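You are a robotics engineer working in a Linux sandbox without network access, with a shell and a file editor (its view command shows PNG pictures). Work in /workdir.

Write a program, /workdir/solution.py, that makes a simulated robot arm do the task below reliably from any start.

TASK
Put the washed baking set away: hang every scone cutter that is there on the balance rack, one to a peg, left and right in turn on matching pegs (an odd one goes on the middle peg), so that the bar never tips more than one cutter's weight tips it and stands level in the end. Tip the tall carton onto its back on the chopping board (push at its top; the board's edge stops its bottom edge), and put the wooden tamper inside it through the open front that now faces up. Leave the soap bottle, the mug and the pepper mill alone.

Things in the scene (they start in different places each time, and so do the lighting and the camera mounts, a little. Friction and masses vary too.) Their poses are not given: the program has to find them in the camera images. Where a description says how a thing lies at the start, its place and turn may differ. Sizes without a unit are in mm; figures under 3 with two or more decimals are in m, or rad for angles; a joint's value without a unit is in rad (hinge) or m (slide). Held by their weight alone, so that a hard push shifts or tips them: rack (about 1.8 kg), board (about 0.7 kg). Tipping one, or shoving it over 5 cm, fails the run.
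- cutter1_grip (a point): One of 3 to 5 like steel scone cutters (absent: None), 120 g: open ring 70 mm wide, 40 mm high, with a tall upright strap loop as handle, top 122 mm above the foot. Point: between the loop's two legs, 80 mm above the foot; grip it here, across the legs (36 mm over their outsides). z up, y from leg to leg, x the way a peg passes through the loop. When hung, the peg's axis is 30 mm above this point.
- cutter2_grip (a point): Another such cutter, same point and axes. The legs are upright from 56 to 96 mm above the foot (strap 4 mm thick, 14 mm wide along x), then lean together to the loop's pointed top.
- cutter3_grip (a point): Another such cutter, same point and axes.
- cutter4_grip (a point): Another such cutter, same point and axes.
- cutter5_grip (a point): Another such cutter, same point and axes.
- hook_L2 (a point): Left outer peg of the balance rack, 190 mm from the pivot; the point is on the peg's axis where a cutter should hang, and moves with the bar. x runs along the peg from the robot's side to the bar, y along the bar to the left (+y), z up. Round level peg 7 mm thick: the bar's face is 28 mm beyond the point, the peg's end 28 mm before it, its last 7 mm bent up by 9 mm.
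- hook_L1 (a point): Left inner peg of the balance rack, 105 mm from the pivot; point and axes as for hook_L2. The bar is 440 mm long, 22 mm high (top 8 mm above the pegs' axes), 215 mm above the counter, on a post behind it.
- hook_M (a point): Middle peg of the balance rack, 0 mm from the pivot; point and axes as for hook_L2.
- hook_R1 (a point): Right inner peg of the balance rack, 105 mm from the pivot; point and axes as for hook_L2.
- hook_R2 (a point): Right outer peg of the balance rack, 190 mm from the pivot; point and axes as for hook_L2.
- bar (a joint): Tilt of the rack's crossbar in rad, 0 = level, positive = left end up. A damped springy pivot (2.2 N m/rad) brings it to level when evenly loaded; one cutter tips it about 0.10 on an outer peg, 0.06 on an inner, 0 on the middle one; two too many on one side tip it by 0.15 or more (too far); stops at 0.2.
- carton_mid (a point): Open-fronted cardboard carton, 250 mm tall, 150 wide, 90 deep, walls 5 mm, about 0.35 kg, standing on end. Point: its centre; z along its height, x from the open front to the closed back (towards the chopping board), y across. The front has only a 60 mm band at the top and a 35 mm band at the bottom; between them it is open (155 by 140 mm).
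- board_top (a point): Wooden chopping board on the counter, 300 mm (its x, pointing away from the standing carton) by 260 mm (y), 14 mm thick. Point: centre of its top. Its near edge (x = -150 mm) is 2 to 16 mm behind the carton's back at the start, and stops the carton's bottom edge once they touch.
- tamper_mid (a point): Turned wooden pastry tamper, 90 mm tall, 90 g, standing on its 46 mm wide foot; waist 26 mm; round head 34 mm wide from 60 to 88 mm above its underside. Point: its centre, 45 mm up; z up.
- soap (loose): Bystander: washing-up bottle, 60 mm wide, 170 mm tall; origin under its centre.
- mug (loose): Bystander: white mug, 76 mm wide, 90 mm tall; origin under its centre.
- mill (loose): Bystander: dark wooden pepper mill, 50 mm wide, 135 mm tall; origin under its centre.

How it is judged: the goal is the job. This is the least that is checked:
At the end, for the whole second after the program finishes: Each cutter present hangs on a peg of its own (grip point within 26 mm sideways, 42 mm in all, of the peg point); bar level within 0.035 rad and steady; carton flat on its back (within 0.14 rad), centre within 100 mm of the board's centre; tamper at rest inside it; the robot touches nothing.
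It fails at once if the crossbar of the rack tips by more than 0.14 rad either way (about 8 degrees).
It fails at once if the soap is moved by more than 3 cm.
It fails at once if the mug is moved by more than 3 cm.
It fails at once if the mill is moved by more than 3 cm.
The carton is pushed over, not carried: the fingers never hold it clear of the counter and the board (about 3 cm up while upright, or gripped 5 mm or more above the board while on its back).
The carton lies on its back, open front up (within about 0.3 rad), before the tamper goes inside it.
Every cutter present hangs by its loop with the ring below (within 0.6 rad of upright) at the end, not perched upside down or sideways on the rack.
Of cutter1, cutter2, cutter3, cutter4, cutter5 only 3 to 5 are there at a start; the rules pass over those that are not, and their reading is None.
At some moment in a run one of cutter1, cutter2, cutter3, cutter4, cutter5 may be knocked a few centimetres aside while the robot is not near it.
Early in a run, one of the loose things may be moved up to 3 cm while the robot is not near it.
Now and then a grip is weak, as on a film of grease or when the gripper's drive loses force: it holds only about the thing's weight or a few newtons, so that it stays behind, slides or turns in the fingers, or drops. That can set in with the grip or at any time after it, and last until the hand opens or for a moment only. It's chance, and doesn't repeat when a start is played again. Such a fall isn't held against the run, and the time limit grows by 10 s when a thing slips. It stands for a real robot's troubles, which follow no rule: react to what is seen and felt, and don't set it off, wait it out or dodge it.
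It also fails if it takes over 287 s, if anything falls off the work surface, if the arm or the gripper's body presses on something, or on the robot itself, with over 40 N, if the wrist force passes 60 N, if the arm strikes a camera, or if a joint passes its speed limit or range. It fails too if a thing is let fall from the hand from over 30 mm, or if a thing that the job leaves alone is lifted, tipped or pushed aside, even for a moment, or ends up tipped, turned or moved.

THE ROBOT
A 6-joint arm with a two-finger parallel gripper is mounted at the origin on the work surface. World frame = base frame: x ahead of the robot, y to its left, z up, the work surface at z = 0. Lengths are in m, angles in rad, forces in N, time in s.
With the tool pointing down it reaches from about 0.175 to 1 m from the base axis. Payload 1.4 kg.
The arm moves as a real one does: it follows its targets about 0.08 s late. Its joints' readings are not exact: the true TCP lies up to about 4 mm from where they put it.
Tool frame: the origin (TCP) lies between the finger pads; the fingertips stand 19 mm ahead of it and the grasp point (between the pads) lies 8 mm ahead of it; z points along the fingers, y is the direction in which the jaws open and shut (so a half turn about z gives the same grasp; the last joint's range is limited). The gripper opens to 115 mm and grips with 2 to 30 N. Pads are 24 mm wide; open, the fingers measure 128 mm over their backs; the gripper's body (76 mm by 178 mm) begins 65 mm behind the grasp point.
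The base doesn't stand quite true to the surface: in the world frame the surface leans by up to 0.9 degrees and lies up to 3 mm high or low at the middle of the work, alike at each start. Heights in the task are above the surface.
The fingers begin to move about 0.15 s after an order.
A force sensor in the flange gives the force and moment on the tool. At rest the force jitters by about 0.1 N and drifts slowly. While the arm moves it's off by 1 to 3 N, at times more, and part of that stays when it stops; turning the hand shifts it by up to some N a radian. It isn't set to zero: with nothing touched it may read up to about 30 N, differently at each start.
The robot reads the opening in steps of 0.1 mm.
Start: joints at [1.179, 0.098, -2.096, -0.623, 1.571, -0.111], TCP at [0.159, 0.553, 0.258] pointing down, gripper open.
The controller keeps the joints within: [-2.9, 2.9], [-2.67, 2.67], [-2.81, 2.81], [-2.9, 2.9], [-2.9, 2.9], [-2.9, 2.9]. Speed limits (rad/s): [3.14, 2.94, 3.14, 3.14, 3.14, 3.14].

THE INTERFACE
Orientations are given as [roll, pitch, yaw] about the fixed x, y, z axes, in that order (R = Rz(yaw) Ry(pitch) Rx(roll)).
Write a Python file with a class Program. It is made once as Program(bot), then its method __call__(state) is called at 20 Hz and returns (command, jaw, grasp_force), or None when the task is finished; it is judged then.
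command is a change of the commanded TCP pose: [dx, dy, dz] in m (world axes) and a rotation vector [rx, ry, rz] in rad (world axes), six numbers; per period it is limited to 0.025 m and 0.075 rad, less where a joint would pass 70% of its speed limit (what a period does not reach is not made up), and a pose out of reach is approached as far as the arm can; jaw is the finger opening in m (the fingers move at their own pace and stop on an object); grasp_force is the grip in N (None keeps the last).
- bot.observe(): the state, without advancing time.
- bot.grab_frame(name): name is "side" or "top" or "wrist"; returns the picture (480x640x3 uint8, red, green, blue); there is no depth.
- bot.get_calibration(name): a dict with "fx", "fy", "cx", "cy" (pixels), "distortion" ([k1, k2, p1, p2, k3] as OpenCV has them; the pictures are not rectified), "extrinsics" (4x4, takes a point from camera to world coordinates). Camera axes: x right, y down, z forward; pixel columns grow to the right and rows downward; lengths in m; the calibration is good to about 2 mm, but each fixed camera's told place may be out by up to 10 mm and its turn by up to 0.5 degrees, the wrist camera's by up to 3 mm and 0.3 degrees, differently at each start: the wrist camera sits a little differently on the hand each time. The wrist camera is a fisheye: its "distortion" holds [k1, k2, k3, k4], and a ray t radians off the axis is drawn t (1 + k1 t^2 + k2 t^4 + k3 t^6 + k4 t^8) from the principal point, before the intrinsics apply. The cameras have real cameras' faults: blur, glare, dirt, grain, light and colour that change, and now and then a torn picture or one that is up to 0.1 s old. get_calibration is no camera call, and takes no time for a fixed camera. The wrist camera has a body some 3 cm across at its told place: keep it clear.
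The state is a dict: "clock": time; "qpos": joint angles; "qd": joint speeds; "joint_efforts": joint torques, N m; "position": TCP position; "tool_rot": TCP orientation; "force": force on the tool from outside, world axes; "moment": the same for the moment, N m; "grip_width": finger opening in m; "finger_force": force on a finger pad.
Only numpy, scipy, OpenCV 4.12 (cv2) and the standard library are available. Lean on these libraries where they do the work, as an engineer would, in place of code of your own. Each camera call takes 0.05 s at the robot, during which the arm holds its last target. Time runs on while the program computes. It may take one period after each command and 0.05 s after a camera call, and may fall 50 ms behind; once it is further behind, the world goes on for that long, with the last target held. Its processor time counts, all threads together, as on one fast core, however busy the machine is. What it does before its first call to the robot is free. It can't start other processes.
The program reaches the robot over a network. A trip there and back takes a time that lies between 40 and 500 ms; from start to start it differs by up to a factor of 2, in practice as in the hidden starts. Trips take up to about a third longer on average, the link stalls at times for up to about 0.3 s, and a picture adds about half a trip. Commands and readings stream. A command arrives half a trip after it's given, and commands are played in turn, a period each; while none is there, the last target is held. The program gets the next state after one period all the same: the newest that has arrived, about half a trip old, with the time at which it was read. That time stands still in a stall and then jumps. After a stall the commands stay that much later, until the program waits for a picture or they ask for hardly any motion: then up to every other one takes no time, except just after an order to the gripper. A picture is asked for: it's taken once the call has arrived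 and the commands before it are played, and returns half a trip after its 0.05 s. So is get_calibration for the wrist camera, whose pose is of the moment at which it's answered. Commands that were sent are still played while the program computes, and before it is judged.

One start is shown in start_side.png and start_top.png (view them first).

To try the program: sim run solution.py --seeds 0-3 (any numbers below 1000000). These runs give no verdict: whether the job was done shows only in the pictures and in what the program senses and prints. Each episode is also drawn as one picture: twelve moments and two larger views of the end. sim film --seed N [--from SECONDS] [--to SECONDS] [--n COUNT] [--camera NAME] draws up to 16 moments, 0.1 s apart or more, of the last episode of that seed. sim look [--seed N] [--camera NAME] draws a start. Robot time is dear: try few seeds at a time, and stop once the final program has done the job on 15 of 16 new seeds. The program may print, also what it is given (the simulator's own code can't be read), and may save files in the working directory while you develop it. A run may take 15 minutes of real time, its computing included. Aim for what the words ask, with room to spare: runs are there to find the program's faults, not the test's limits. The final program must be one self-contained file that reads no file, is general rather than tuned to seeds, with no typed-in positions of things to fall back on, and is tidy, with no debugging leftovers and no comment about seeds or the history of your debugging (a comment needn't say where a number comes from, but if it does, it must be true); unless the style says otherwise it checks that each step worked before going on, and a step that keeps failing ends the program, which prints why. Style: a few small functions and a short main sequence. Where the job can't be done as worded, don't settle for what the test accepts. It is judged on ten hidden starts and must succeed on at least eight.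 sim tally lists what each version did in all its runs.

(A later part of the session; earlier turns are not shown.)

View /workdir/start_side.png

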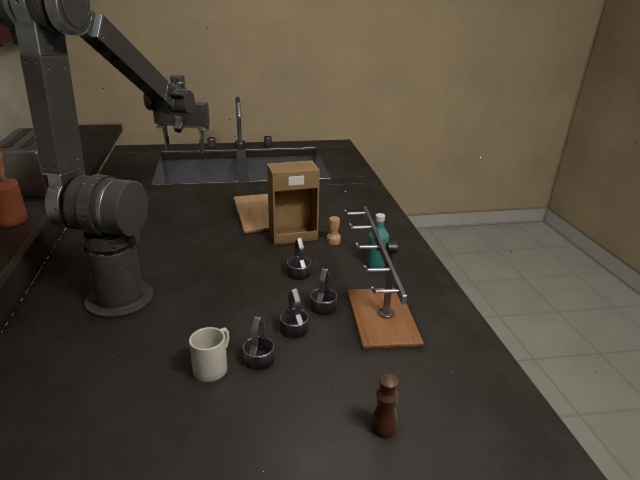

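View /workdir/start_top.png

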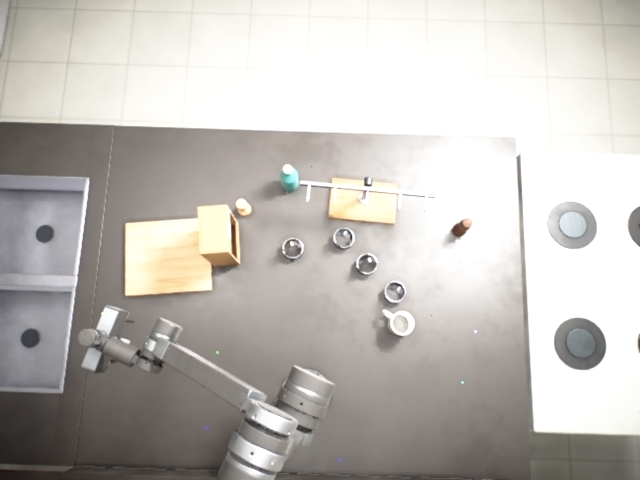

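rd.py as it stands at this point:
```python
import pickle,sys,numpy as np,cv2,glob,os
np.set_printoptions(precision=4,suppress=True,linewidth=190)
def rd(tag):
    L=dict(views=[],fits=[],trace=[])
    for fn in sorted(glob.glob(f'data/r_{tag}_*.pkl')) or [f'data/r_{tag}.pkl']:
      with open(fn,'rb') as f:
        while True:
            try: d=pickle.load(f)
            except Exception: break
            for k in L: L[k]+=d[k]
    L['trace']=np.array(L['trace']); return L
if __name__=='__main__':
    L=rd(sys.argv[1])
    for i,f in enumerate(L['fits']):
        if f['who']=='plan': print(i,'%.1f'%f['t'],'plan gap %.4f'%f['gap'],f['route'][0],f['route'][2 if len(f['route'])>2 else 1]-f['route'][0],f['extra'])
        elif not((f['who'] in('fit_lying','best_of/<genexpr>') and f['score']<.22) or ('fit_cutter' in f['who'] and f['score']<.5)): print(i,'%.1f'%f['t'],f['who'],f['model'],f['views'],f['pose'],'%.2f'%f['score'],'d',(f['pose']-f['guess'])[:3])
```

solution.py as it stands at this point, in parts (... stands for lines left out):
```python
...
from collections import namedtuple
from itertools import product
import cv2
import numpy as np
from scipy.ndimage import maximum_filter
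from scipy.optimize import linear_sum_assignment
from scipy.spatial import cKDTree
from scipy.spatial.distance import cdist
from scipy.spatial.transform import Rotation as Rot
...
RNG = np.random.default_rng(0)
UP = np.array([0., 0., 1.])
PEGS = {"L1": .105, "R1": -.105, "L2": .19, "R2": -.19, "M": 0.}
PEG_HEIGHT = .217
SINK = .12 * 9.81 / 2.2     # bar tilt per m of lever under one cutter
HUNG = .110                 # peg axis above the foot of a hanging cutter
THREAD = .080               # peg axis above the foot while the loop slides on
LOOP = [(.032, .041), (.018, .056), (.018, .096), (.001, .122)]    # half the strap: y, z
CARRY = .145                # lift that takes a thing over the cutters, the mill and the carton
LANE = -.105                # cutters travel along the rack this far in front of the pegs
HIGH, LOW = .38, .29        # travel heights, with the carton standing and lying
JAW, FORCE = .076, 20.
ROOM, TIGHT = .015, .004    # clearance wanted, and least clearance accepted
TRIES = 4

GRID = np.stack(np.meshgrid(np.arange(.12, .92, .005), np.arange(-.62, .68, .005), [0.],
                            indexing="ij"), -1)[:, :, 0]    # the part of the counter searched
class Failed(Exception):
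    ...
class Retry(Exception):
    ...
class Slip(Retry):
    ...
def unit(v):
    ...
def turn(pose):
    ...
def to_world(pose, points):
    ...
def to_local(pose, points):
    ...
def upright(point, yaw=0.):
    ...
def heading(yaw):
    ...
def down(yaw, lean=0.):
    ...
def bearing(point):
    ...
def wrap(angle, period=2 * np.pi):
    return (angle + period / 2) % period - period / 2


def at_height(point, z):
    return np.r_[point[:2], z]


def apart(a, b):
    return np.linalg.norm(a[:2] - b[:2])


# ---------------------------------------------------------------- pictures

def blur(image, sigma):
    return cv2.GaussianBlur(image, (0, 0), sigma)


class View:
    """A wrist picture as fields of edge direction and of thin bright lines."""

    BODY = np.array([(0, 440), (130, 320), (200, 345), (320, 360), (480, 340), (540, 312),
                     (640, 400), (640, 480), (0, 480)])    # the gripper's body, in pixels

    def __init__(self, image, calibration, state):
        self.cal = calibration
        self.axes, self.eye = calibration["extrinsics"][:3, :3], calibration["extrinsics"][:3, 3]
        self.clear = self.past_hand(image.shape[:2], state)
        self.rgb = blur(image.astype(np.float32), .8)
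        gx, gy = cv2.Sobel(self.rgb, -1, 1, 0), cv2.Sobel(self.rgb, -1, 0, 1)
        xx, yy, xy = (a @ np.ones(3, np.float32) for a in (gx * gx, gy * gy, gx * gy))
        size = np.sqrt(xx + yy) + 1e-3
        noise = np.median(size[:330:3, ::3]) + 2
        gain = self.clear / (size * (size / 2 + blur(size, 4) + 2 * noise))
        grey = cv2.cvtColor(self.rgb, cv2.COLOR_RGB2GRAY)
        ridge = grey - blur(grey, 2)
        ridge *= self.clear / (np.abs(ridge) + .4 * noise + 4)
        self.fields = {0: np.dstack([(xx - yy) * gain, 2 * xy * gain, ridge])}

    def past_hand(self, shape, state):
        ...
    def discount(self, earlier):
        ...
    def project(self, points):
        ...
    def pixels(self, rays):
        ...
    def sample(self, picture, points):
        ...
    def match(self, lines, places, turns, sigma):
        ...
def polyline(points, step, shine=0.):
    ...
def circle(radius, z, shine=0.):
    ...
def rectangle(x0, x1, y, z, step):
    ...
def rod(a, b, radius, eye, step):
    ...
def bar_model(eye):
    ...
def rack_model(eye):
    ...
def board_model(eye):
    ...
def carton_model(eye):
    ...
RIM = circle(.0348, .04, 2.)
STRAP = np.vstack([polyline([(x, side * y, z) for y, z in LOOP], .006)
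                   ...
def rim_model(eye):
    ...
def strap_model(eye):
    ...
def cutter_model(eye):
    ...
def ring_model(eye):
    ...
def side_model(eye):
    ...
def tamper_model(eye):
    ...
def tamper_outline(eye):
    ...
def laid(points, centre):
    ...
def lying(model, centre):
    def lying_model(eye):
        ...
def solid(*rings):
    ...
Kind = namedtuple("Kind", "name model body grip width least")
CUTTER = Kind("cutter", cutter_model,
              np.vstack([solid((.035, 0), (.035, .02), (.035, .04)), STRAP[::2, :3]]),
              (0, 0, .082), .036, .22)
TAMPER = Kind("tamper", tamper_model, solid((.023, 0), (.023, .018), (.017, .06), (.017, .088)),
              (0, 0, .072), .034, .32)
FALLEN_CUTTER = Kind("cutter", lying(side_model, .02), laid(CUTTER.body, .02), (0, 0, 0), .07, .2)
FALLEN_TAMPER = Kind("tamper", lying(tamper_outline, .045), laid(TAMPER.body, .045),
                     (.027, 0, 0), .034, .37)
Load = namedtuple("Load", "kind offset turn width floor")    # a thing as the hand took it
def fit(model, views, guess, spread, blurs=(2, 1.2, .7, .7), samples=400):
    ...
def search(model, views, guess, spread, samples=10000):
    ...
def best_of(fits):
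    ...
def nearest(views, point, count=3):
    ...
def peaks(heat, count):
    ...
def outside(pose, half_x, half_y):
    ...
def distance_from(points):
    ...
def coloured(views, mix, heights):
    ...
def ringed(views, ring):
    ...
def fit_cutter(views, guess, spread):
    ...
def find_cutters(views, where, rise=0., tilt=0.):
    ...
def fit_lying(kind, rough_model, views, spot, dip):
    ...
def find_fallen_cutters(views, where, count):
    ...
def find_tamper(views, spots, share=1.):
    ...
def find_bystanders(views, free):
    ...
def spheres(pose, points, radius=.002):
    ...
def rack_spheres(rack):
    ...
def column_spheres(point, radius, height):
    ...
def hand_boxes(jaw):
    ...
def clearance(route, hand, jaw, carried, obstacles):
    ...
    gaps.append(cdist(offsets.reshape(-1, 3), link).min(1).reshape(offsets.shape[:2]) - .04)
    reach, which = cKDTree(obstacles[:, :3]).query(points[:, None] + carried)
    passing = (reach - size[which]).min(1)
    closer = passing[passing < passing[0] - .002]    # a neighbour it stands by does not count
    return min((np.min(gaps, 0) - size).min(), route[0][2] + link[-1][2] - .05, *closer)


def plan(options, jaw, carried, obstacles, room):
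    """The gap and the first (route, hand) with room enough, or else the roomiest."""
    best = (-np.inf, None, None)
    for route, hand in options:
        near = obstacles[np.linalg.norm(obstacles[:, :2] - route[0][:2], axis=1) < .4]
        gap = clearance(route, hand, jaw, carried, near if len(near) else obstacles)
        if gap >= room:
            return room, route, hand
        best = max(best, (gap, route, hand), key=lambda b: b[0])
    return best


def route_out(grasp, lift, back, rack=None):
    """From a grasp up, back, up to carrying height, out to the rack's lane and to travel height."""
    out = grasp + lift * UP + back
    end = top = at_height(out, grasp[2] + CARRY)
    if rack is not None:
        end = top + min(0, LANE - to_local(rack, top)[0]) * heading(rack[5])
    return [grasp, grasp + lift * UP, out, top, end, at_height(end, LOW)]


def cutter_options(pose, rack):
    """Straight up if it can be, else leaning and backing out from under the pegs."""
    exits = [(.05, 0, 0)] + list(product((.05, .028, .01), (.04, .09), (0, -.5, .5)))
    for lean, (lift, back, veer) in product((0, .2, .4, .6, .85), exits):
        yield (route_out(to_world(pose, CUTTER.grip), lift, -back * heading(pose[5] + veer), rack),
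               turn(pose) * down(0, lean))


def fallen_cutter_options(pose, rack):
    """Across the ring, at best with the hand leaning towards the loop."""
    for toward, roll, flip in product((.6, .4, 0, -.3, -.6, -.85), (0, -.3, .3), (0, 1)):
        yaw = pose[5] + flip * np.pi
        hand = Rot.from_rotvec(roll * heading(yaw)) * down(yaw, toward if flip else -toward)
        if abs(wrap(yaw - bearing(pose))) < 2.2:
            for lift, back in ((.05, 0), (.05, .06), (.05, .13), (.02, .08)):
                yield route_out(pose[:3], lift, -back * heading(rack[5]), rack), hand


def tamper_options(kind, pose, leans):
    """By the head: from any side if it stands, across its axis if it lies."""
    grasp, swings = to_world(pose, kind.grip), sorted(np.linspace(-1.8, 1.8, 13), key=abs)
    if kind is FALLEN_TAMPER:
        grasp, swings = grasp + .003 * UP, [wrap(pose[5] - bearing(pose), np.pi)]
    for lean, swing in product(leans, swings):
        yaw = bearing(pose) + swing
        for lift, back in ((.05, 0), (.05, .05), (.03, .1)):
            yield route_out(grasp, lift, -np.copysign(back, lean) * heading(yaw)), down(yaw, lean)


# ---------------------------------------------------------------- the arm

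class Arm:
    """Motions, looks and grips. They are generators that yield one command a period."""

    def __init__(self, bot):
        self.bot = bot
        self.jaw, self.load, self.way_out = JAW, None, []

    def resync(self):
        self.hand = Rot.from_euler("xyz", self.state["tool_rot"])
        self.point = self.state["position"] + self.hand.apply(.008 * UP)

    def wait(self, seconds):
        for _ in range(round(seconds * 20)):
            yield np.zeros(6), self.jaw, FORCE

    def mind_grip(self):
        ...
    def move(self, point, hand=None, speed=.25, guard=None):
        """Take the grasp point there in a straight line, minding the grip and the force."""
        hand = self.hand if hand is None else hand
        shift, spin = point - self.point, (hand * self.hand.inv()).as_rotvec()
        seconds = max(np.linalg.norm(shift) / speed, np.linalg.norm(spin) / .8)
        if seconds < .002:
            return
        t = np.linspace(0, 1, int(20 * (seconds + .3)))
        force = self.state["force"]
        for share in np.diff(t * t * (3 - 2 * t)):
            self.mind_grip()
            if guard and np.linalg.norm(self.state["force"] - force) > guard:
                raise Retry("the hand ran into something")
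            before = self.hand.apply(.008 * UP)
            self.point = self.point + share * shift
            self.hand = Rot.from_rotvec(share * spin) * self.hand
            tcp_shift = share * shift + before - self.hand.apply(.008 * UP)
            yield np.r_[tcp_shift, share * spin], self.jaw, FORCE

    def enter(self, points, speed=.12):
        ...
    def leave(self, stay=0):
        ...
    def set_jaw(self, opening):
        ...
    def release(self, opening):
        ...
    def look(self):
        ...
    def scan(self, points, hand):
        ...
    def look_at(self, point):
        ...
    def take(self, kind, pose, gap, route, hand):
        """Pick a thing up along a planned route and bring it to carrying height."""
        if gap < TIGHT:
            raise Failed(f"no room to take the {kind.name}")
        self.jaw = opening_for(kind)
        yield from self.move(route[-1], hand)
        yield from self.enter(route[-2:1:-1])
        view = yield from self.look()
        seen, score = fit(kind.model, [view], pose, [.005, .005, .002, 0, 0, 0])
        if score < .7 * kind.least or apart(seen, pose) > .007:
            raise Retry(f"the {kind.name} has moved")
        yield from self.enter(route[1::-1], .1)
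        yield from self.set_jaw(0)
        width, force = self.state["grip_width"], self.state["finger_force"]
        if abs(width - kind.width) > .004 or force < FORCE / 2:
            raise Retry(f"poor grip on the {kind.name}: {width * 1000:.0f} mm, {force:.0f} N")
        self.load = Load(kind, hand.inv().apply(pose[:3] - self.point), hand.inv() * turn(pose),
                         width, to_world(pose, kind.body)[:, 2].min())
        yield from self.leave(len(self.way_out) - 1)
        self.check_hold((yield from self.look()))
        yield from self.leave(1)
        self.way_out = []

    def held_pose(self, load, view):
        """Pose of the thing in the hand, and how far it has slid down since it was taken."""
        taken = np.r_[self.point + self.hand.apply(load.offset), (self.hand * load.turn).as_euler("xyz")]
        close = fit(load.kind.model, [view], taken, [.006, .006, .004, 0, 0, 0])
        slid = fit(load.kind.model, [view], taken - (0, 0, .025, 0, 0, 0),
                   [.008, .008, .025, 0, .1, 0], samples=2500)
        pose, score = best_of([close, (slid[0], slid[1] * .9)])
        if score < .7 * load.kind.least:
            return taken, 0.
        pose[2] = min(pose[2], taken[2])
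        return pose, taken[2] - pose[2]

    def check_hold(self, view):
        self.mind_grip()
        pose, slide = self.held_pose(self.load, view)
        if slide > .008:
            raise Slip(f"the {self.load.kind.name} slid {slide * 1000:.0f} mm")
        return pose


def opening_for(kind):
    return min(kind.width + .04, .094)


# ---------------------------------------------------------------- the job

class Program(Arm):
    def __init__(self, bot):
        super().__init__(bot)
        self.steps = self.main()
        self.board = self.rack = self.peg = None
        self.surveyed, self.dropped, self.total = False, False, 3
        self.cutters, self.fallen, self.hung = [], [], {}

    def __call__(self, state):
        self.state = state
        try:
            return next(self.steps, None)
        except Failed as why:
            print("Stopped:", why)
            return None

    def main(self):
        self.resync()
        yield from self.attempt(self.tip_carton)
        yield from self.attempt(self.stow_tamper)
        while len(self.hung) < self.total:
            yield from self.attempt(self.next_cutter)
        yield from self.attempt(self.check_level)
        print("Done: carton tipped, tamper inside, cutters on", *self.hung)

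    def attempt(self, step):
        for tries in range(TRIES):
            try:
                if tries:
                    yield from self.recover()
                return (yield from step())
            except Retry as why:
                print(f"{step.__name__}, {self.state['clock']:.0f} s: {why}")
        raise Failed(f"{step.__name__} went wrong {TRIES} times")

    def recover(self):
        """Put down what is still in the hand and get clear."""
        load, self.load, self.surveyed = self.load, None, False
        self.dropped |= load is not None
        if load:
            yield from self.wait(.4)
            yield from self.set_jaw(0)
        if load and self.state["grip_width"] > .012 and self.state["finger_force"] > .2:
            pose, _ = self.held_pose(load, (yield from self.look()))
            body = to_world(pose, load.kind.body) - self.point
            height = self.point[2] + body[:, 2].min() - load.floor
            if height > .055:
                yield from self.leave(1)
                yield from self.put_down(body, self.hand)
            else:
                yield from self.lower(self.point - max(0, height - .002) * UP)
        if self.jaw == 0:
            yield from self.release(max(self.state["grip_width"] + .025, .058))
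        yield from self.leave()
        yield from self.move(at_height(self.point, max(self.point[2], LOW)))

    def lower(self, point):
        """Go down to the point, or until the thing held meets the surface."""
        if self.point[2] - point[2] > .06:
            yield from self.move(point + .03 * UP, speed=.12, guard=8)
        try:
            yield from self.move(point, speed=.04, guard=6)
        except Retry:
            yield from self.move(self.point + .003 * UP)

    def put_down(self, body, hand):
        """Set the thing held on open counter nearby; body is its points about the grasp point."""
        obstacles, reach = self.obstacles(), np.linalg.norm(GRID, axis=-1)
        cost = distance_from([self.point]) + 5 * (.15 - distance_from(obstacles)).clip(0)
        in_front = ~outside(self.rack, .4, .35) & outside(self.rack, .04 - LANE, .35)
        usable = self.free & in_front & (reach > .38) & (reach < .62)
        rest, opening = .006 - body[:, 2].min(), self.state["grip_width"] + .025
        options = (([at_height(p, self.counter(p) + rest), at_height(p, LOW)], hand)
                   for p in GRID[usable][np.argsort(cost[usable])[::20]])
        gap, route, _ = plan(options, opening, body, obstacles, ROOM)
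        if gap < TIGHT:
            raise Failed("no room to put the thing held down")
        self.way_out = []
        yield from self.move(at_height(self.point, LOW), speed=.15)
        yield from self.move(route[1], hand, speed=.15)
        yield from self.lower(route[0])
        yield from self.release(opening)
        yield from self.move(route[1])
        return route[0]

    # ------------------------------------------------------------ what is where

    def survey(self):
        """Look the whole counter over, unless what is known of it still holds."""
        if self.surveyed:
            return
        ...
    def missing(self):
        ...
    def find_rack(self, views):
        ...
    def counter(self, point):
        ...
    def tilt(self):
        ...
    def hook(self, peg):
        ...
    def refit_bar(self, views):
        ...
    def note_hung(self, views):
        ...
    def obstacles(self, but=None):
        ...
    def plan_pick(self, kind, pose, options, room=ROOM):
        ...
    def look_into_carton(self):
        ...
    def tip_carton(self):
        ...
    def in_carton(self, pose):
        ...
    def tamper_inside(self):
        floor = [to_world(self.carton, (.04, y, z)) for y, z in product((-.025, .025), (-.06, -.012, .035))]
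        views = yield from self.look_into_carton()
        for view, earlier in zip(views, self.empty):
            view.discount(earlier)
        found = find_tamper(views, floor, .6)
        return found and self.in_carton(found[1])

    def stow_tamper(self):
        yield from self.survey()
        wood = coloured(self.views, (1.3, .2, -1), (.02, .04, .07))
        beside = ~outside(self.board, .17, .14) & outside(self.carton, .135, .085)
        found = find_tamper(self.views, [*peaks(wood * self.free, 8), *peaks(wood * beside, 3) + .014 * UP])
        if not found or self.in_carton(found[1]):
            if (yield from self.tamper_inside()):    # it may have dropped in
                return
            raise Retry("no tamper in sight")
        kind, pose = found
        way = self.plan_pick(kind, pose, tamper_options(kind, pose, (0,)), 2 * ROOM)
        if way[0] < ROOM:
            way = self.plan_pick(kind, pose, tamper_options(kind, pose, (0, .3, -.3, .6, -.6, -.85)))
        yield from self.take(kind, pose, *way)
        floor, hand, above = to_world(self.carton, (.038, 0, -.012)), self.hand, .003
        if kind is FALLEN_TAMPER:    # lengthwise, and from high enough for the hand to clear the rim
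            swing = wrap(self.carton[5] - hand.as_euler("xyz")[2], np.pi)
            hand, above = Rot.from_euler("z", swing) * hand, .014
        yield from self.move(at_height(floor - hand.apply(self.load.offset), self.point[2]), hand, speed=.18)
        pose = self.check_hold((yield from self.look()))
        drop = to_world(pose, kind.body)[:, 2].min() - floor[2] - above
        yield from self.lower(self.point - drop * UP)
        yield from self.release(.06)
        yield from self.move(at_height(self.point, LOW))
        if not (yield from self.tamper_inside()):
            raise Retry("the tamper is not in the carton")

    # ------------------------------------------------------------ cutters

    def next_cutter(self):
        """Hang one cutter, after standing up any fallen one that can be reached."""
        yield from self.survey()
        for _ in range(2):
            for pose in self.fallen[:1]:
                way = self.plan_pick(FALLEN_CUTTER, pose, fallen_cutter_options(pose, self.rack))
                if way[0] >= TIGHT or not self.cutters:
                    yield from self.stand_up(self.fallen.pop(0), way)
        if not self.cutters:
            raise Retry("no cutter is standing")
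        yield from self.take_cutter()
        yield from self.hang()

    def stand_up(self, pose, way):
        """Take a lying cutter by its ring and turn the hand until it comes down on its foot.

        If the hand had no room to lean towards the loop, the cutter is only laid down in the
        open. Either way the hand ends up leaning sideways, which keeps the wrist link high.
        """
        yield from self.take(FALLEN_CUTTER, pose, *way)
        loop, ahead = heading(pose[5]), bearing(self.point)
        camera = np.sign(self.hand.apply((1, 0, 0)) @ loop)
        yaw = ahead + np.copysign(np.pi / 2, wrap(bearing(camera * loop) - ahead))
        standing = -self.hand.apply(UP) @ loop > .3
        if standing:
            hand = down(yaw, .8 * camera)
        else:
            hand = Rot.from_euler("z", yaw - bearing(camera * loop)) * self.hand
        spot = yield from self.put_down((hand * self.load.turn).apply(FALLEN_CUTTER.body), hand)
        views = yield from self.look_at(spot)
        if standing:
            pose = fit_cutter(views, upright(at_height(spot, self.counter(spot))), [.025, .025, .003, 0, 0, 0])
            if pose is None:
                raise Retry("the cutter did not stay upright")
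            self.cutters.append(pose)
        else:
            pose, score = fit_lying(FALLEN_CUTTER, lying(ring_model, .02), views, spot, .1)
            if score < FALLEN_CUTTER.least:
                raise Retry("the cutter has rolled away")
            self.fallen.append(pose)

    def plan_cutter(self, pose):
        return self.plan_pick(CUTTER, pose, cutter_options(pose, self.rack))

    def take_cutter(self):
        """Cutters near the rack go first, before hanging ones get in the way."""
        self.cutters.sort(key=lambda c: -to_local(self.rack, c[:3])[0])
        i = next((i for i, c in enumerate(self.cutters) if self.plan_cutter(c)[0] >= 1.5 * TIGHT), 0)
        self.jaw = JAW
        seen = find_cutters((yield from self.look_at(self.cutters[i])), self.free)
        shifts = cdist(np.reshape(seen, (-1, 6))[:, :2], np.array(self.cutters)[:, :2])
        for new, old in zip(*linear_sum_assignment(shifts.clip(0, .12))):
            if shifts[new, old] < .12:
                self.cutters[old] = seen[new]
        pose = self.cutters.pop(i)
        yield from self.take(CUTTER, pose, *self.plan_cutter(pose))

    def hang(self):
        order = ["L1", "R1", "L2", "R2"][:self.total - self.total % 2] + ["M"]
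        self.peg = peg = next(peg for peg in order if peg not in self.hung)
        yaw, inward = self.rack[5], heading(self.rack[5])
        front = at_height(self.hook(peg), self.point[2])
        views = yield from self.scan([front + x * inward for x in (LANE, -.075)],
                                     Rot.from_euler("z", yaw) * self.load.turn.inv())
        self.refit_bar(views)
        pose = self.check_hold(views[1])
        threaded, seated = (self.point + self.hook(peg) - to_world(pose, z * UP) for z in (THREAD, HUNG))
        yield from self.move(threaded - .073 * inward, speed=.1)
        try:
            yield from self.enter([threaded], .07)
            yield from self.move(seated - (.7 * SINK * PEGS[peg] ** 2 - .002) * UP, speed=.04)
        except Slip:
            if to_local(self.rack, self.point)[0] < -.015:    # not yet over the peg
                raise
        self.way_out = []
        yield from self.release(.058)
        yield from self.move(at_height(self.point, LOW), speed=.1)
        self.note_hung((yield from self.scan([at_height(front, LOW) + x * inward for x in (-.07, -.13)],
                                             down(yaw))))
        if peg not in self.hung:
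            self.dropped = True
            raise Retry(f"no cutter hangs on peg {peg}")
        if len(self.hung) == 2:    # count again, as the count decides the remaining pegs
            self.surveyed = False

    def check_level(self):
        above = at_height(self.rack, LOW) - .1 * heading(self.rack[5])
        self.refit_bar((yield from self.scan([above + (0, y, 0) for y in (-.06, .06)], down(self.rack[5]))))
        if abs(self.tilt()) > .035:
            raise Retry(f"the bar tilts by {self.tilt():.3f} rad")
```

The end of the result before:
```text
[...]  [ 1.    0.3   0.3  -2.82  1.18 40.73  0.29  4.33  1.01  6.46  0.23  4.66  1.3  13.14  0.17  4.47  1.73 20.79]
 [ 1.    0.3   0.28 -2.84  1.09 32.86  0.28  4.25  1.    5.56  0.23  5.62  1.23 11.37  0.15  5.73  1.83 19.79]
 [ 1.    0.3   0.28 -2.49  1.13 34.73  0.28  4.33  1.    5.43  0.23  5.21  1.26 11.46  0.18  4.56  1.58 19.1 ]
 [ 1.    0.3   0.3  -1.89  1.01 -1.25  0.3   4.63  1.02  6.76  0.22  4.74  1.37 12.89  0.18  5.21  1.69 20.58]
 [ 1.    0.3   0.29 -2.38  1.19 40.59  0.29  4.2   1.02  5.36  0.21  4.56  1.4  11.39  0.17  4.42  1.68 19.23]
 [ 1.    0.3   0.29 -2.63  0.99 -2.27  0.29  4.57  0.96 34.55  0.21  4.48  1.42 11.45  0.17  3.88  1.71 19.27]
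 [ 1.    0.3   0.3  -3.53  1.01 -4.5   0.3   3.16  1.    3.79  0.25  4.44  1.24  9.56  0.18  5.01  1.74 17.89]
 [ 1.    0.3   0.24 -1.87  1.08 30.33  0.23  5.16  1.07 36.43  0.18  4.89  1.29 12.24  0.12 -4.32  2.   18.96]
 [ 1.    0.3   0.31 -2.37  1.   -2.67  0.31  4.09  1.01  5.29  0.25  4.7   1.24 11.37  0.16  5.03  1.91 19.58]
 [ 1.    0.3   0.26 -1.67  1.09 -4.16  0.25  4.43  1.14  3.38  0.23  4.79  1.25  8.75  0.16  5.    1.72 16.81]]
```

```bash
cd /workdir && cp solution.py v2.py && python3 - <<'E'
s=open('solution.py').read()
def rep(a,b):
    global s
    assert s.count(a)==1,(s.count(a),a)
    s=s.replace(a,b)
def between(a,b,new):
    global s
    i=s.index(a);j=s.index(b,i)
    s=s[:i]+new+s[j:]
rep('''LANE = -.105 ''','''OVER = .265                 # lift that takes it over the bar
LANE = -.105 ''')
rep('''TRIES = 4
''','''LIMITS = (2.8, 2.6, 2.74, 2.8, 2.8, 2.8)    # the joints' ranges, less a margin
TRIES = 4
''')
rep('''def apart(a, b):
    return np.linalg.norm(a[:2] - b[:2])
''','''def apart(a, b):
    return np.linalg.norm(a[:2] - b[:2])


def joints(points, hand):
    """Joint angles that put the grasp point at each of the points."""
    upper, fore, link, offset, shoulder = .434, .444, .168, .064, .277
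    wrist = points - hand.apply(.201 * UP)
    reach = np.sqrt((wrist[:, 0] ** 2 + wrist[:, 1] ** 2 - offset ** 2).clip(0))
    base = bearing(wrist.T) - np.arctan2(offset, reach)
    pitch, roll, spin = (Rot.from_euler("z", -base[:, None]) * hand * down(0)).as_euler("YXZ").T
    x, z = reach - link * np.cos(pitch), wrist[:, 2] - shoulder + link * np.sin(pitch)
    fold = np.arccos(np.clip((x * x + z * z - upper ** 2 - fore ** 2) / (2 * upper * fore), -1, 1))
    rise = np.arctan2(x, z) - np.arctan2(fore * np.sin(fold), upper + fore * np.cos(fold))
    return np.c_[base, rise, -fold, np.pi / 2 + pitch - rise - fold, np.pi / 2 + roll, -spin]


def in_reach(route, hand):
    return (np.abs(joints(np.vstack(np.linspace(route[:-1], route[1:], 5)), hand)) < LIMITS).all()


def sideways(hand, point):
    """The least turn about the vertical that sets the hand crosswise to the arm."""
    swing = wrap(bearing(hand.apply((0, 1, 0))) + np.pi / 2 - bearing(point))
    return Rot.from_euler("z", np.copysign(np.pi / 2, swing) - swing)
''')
between('def plan(options','# ---------------------------------------------------------------- the arm','''def plan(options, jaw, carried, obstacles, room):
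    """The gap and the first (route, hand) with room enough, or else the roomiest."""
    best = (-np.inf, None, None)
    for route, hand in options:
        if not in_reach(route, hand):
            continue
        near = obstacles[cdist(obstacles[:, :2], np.array(route)[:, :2]).min(1) < .35]
        if clearance(route[:2], hand, jaw, carried, near) > best[0]:
            gap = clearance(route, hand, jaw, carried, near)
            if gap >= room:
                return room, route, hand
            best = best_gap([best, (gap, route, hand)])
    return best


def best_gap(ways):
    return max(ways, key=lambda way: way[0])


def route_out(grasp, lift, aside, rack, goal=None):
    """From a grasp up, aside, up to carrying height, on to the goal or the lane, and up again."""
    out = grasp + lift * UP + aside
    if goal is None:
        goal = out + min(0, LANE - to_local(rack, out)[0]) * heading(rack[5])
    x, y, _ = to_local(upright(rack[:3], rack[5]), np.linspace(out, goal)).T
    height = grasp[2] + (OVER if ((x > .02) & (x < .07) & (np.abs(y) < .28)).any() else CARRY)
    return [grasp, grasp + lift * UP, out, at_height(out, height), at_height(goal, height),
            at_height(goal, max(height, LOW))]


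def cutter_options(pose, rack, leans):
    """Straight up if it can be, else leaning and coming out from under the rack."""
    exits = [(.05, 0, 0)] + list(product((.05, .028, .01), (.04, .09), (0, -.7, .7)))
    for lean, (lift, back, veer) in product(leans, exits):
        aside = np.copysign(back, -lean if lean else to_local(rack, pose[:3])[0] - .04)
        yield (route_out(to_world(pose, CUTTER.grip), lift, aside * heading(pose[5] + veer), rack),
               turn(pose) * down(0, lean))


def fallen_cutter_options(pose, rack):
    """Across the ring, at best with the hand leaning towards the loop."""
    for toward, roll, flip in product((.6, .4, 0, -.3, -.6, -.85), (0, -.3, .3), (0, 1)):
        yaw = pose[5] + flip * np.pi
        hand = Rot.from_rotvec(roll * heading(yaw)) * down(yaw, toward if flip else -toward)
        if abs(wrap(yaw - bearing(pose))) < 2.2:
            for lift, back in ((.05, 0), (.05, .06), (.05, .13), (.02, .08)):
                yield route_out(pose[:3], lift, -back * heading(rack[5]), rack), hand


def tamper_options(kind, pose, rack, goal, leans):
    """By the head: from any side if it stands, across its axis if it lies."""
    grasp, swings = to_world(pose, kind.grip), sorted(np.linspace(-1.8, 1.8, 13), key=abs)
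    if kind is FALLEN_TAMPER:
        grasp, swings = grasp + .003 * UP, [wrap(pose[5] - bearing(pose), np.pi)]
    for lean, swing in product(leans, swings):
        yaw = bearing(pose) + swing
        for lift, back in ((.05, 0), (.05, .05), (.03, .1)):
            aside = -np.copysign(back, lean) * heading(yaw)
            yield route_out(grasp, lift, aside, rack, goal), down(yaw, lean)


''')
rep('''        seconds = max(np.linalg.norm(shift) / speed, np.linalg.norm(spin) / .8)
        if seconds < .002:
''','''        shares = np.linspace(0, 1, 11)[:, None]
        path = joints(self.point + shares * shift, Rot.from_rotvec(shares * spin) * self.hand)
        seconds = max(np.linalg.norm(shift) / speed, np.linalg.norm(spin) / .8,
                      10 * np.abs(np.diff(path, axis=0)).max() / 1.2)
        if seconds < .005:
''')
between('''        self.jaw = opening_for(kind)
        yield from self.move(route[-1], hand)''','def opening_for','''        self.jaw = opening_for(kind)
        yield from self.move(at_height(route[3], route[-1][2]), hand)
        yield from self.enter(route[3:1:-1])
        view = yield from self.look()
        seen, score = fit(kind.model, [view], pose, [.005, .005, .002, 0, 0, 0])
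        if score < .7 * kind.least or apart(seen, pose) > .007:
            raise Retry(f"the {kind.name} has moved")
        yield from self.enter(route[1::-1], .1)
        yield from self.grip(kind)
        self.load = Load(kind, hand.inv().apply(pose[:3] - self.point), hand.inv() * turn(pose),
                         self.state["grip_width"], to_world(pose, kind.body)[:, 2].min())
        self.way_out = route[1:]
        yield from self.leave(len(self.way_out) - 1)
        self.check_hold((yield from self.look()))
        yield from self.leave(1)
        self.way_out = []

    def grip(self, kind):
        """Close the fingers, and take a new hold if the grip feels weak."""
        for _ in range(TRIES):
            yield from self.set_jaw(0)
            width, force = self.state["grip_width"], self.state["finger_force"]
            if abs(width - kind.width) > .004:
                raise Retry(f"the fingers closed to {width * 1000:.0f} mm on the {kind.name}")
            if force > FORCE / 2:
                return
            print(f"weak grip on the {kind.name}: {force:.1f} N")
            yield from self.set_jaw(opening_for(kind))
        raise Retry(f"no firm grip on the {kind.name}")

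    def held_pose(self, load, view):
        """Pose of the thing in the hand, and how far it has slid down since it was taken."""
        taken = np.r_[self.point + self.hand.apply(load.offset), (self.hand * load.turn).as_euler("xyz")]
        close = fit(load.kind.model, [view], taken, [.006, .006, .004, 0, 0, 0])
        slid = fit(load.kind.model, [view], taken - (0, 0, .015, 0, 0, 0),
                   [.006, .006, .017, 0, .08, 0], samples=1800)
        pose, score = slid if slid[1] > 1.5 * close[1] else close    # part of an outline fits too
        if score < .7 * load.kind.least:
            return taken, 0.
        pose[2] = min(pose[2], taken[2])
        return pose, taken[2] - pose[2]

    def check_hold(self, view):
        self.mind_grip()
        pose, slide = self.held_pose(self.load, view)
        if slide > .01:
            raise Slip(f"the {self.load.kind.name} slid {slide * 1000:.0f} mm")
        return pose


''')
between('    def put_down(self','    # ------------------------------------------------------------ what is where','''    def plan_put_down(self, body, hand, opening):
        """A way to open counter in front of the rack; body is the load about the grasp point."""
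        obstacles = self.obstacles()
        x, y, _ = to_local(upright(self.rack[:3], self.rack[5]), GRID.reshape(-1, 3)).T
        in_front = ((x < LANE - .04) & (np.abs(y) < .45)).reshape(self.free.shape)
        usable = self.free & in_front & (np.abs(np.linalg.norm(GRID, axis=-1) - .5) < .13)
        cost = distance_from([self.point]) + 5 * (.15 - distance_from(obstacles)).clip(0)
        rest = .006 - body[:, 2].min()
        routes = [[at_height(p, self.counter(p) + rest), at_height(p, LOW), at_height(self.point, LOW)]
                  for p in GRID[usable][np.argsort(cost[usable])[:1200:30]]]
        return best_gap(plan(((route, swing * hand) for route in routes), opening, swing.apply(body),
                             obstacles, ROOM)
                        for swing in (Rot.identity(), sideways(hand, self.point)))

    def put_down(self, body, hand):
        opening = self.state["grip_width"] + .025
        gap, route, hand = self.plan_put_down(body, hand, opening)
        if gap < TIGHT:
            raise Failed("no room to put the thing held down")
        self.way_out = []
        yield from self.move(route[2], speed=.15)
        yield from self.move(route[1], hand, speed=.15)
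        yield from self.lower(route[0])
        yield from self.release(opening)
        yield from self.move(route[1])
        return route[0]

''')
rep('''        way = self.plan_pick(kind, pose, tamper_options(kind, pose, (0,)), 2 * ROOM)
        if way[0] < ROOM:
            way = self.plan_pick(kind, pose, tamper_options(kind, pose, (0, .3, -.3, .6, -.6, -.85)))
        yield from self.take(kind, pose, *way)
        floor, hand, above = to_world(self.carton, (.038, 0, -.012)), self.hand, .003
''','''        floor = to_world(self.carton, (.038, 0, -.012))
        yield from self.take(kind, pose, *self.plan_tamper(kind, pose, floor))
        hand, above = self.hand, .003
''')
rep('''    def stow_tamper(self):''','''    def plan_tamper(self, kind, pose, goal):
        for leans, room in (((0,), 2 * ROOM), ((0, .3, -.3, .6, -.6, -.85), ROOM)):
            way = self.plan_pick(kind, pose, tamper_options(kind, pose, self.rack, goal, leans), room)
            if way[0] >= ROOM:
                break
        return way

    def stow_tamper(self):''')
between('    def next_cutter(self)','''        yaw, inward = self.rack[5], heading''','''    def next_cutter(self):
        """Hang one cutter, after standing up any fallen one that can be reached."""
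        yield from self.survey()
        for _ in range(2):
            for pose in self.fallen[:1]:
                way = self.plan_pick(FALLEN_CUTTER, pose, fallen_cutter_options(pose, self.rack))
                if way[0] >= TIGHT or not self.cutters:
                    yield from self.stand_up(self.fallen.pop(0), way)
        if not self.cutters:
            raise Retry("no cutter is standing")
        order = ["L1", "R1", "L2", "R2"][:self.total - self.total % 2] + ["M"]
        self.peg = next(peg for peg in order if peg not in self.hung)
        yield from self.take_cutter(self.choose_cutter())
        if not self.can_hang(self.load.turn):    # set it down in the open for a better grip
            yield from self.set_upright(self.held_body(self.hand), self.hand)
            yield from self.take_cutter(-1)
        if not self.can_hang(self.load.turn):
            raise Retry("the peg is out of reach with this grip")
        yield from self.hang()

    def held_body(self, hand):
        return hand.apply(self.load.offset + self.load.turn.apply(self.load.kind.body))

    def set_upright(self, body, hand):
        spot = yield from self.put_down(body, hand)
        pose = fit_cutter((yield from self.look_at(spot)), upright(at_height(spot, self.counter(spot))),
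                          [.025, .025, .003, 0, 0, 0])
        if pose is None:
            raise Retry("the cutter did not stay upright")
        self.cutters.append(pose)

    def stand_up(self, pose, way):
        """Take a lying cutter by its ring and turn the hand until it comes down on its foot.

        If the hand had no room to lean towards the loop, the cutter is only laid down in the
        open. Either way the hand ends up leaning sideways, which keeps the wrist link high.
        """
        yield from self.take(FALLEN_CUTTER, pose, *way)
        loop, hand = heading(pose[5]), sideways(self.hand, self.point) * self.hand
        if -self.hand.apply(UP) @ loop > .3:
            camera = np.sign(self.hand.apply((1, 0, 0)) @ loop)
            hand = down(bearing(hand.apply((0, 1, 0))) + np.pi / 2, .8 * camera)
            yield from self.set_upright(self.held_body(hand), hand)
            return
        spot = yield from self.put_down(self.held_body(hand), hand)
        views = yield from self.look_at(spot)
        pose, score = fit_lying(FALLEN_CUTTER, lying(ring_model, .02), views, spot, .1)
        if score < FALLEN_CUTTER.least:
            raise Retry("the cutter has rolled away")
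        self.fallen.append(pose)

    def before_peg(self, x):
        return at_height(self.hook(self.peg), self.rack[2] + .01) + x * heading(self.rack[5])

    def can_hang(self, hold):
        """Whether a cutter that is turned so in the hand can be seen and brought to the peg."""
        hand = Rot.from_euler("z", self.rack[5]) * hold.inv()
        lean = (down(self.rack[5]).inv() * hand).as_rotvec()[1]
        return -.35 < lean < .65 and in_reach([self.before_peg(LANE), self.before_peg(0)], hand)

    def plan_cutter(self, pose):
        """At best a grip that also serves for hanging, else any that gets the cutter out."""
        leans, ways = (0, .2, .4, -.3, .6, -.6, .85), []
        good = [lean for lean in leans if self.can_hang(down(0, lean).inv())]
        for group in (good, [lean for lean in leans if lean not in good]):
            ways.append(self.plan_pick(CUTTER, pose, cutter_options(pose, self.rack, group)))
            if ways[-1][0] >= 2 * TIGHT:
                break
        return best_gap(ways)

    def choose_cutter(self):
        """Those that hanging cutters would get in the way of go first."""
        full = np.vstack([spheres(upright(self.hook(peg) - HUNG * UP), CUTTER.body) for peg in PEGS])
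        self.cutters.sort(key=lambda c: cdist(to_world(c, [(0, -.07, .17), (.05, 0, .2), (0, .07, .17)]),
                                              full[:, :3]).min())
        return next((i for i, c in enumerate(self.cutters) if self.plan_cutter(c)[0] >= 2 * TIGHT), 0)

    def take_cutter(self, index):
        self.jaw = JAW
        seen = find_cutters((yield from self.look_at(self.cutters[index])), self.free)
        shifts = cdist(np.reshape(seen, (-1, 6))[:, :2], np.array(self.cutters)[:, :2])
        for new, old in zip(*linear_sum_assignment(shifts.clip(0, .12))):
            if shifts[new, old] < .12:
                self.cutters[old] = seen[new]
        pose = self.cutters.pop(index)
        yield from self.take(CUTTER, pose, *self.plan_cutter(pose))

    def hang(self):
        peg = self.peg
''')
rep('''        front = at_height(self.hook(peg), self.point[2])
        views = yield from self.scan([front + x * inward for x in (LANE, -.075)],
''','''        views = yield from self.scan([self.before_peg(x) for x in (LANE, -.075)],
''')
rep('''[at_height(front, LOW) + x * inward for x in (-.07, -.13)],
                                             down(yaw))))''','''[at_height(self.before_peg(x), LOW) for x in (-.07, -.13)],
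                                             down(yaw))))''')
open('solution.py','w').write(s)
E
cat > t18.py <<'E'
from solution import *
from rd import *
L=rd(14540173);E=[]
for d in L['views']:
    st=d['st'];h=Rot.from_euler('xyz',st['tool_rot']);p=st['position']+h.apply(.008*UP)
    E.append(joints(p[None],h)[0]-st['qpos'])
print(np.abs(E).max(0))
print(sideways(down(.3,.5),np.array([1,0,0])).as_rotvec(),sideways(down(-2,.5),np.array([1,0,0])).as_rotvec())
print((down(.3).inv()*Rot.from_euler('z',.3)*down(0,.4)).as_rotvec())
T=L['trace'];m=(T[:,9]==0)&(T[:,4]>.04)&(T[:,4]<.07);print('ff free',T[m,5].max())
E
python3 t18.py
```

```text
[0.0005 0.0042 0.0018 0.0047 0.0002 0.0007]
[0.     0.     1.2708] [0.     0.     0.4292]
[0.  0.4 0. ]
ff free 0.0
```

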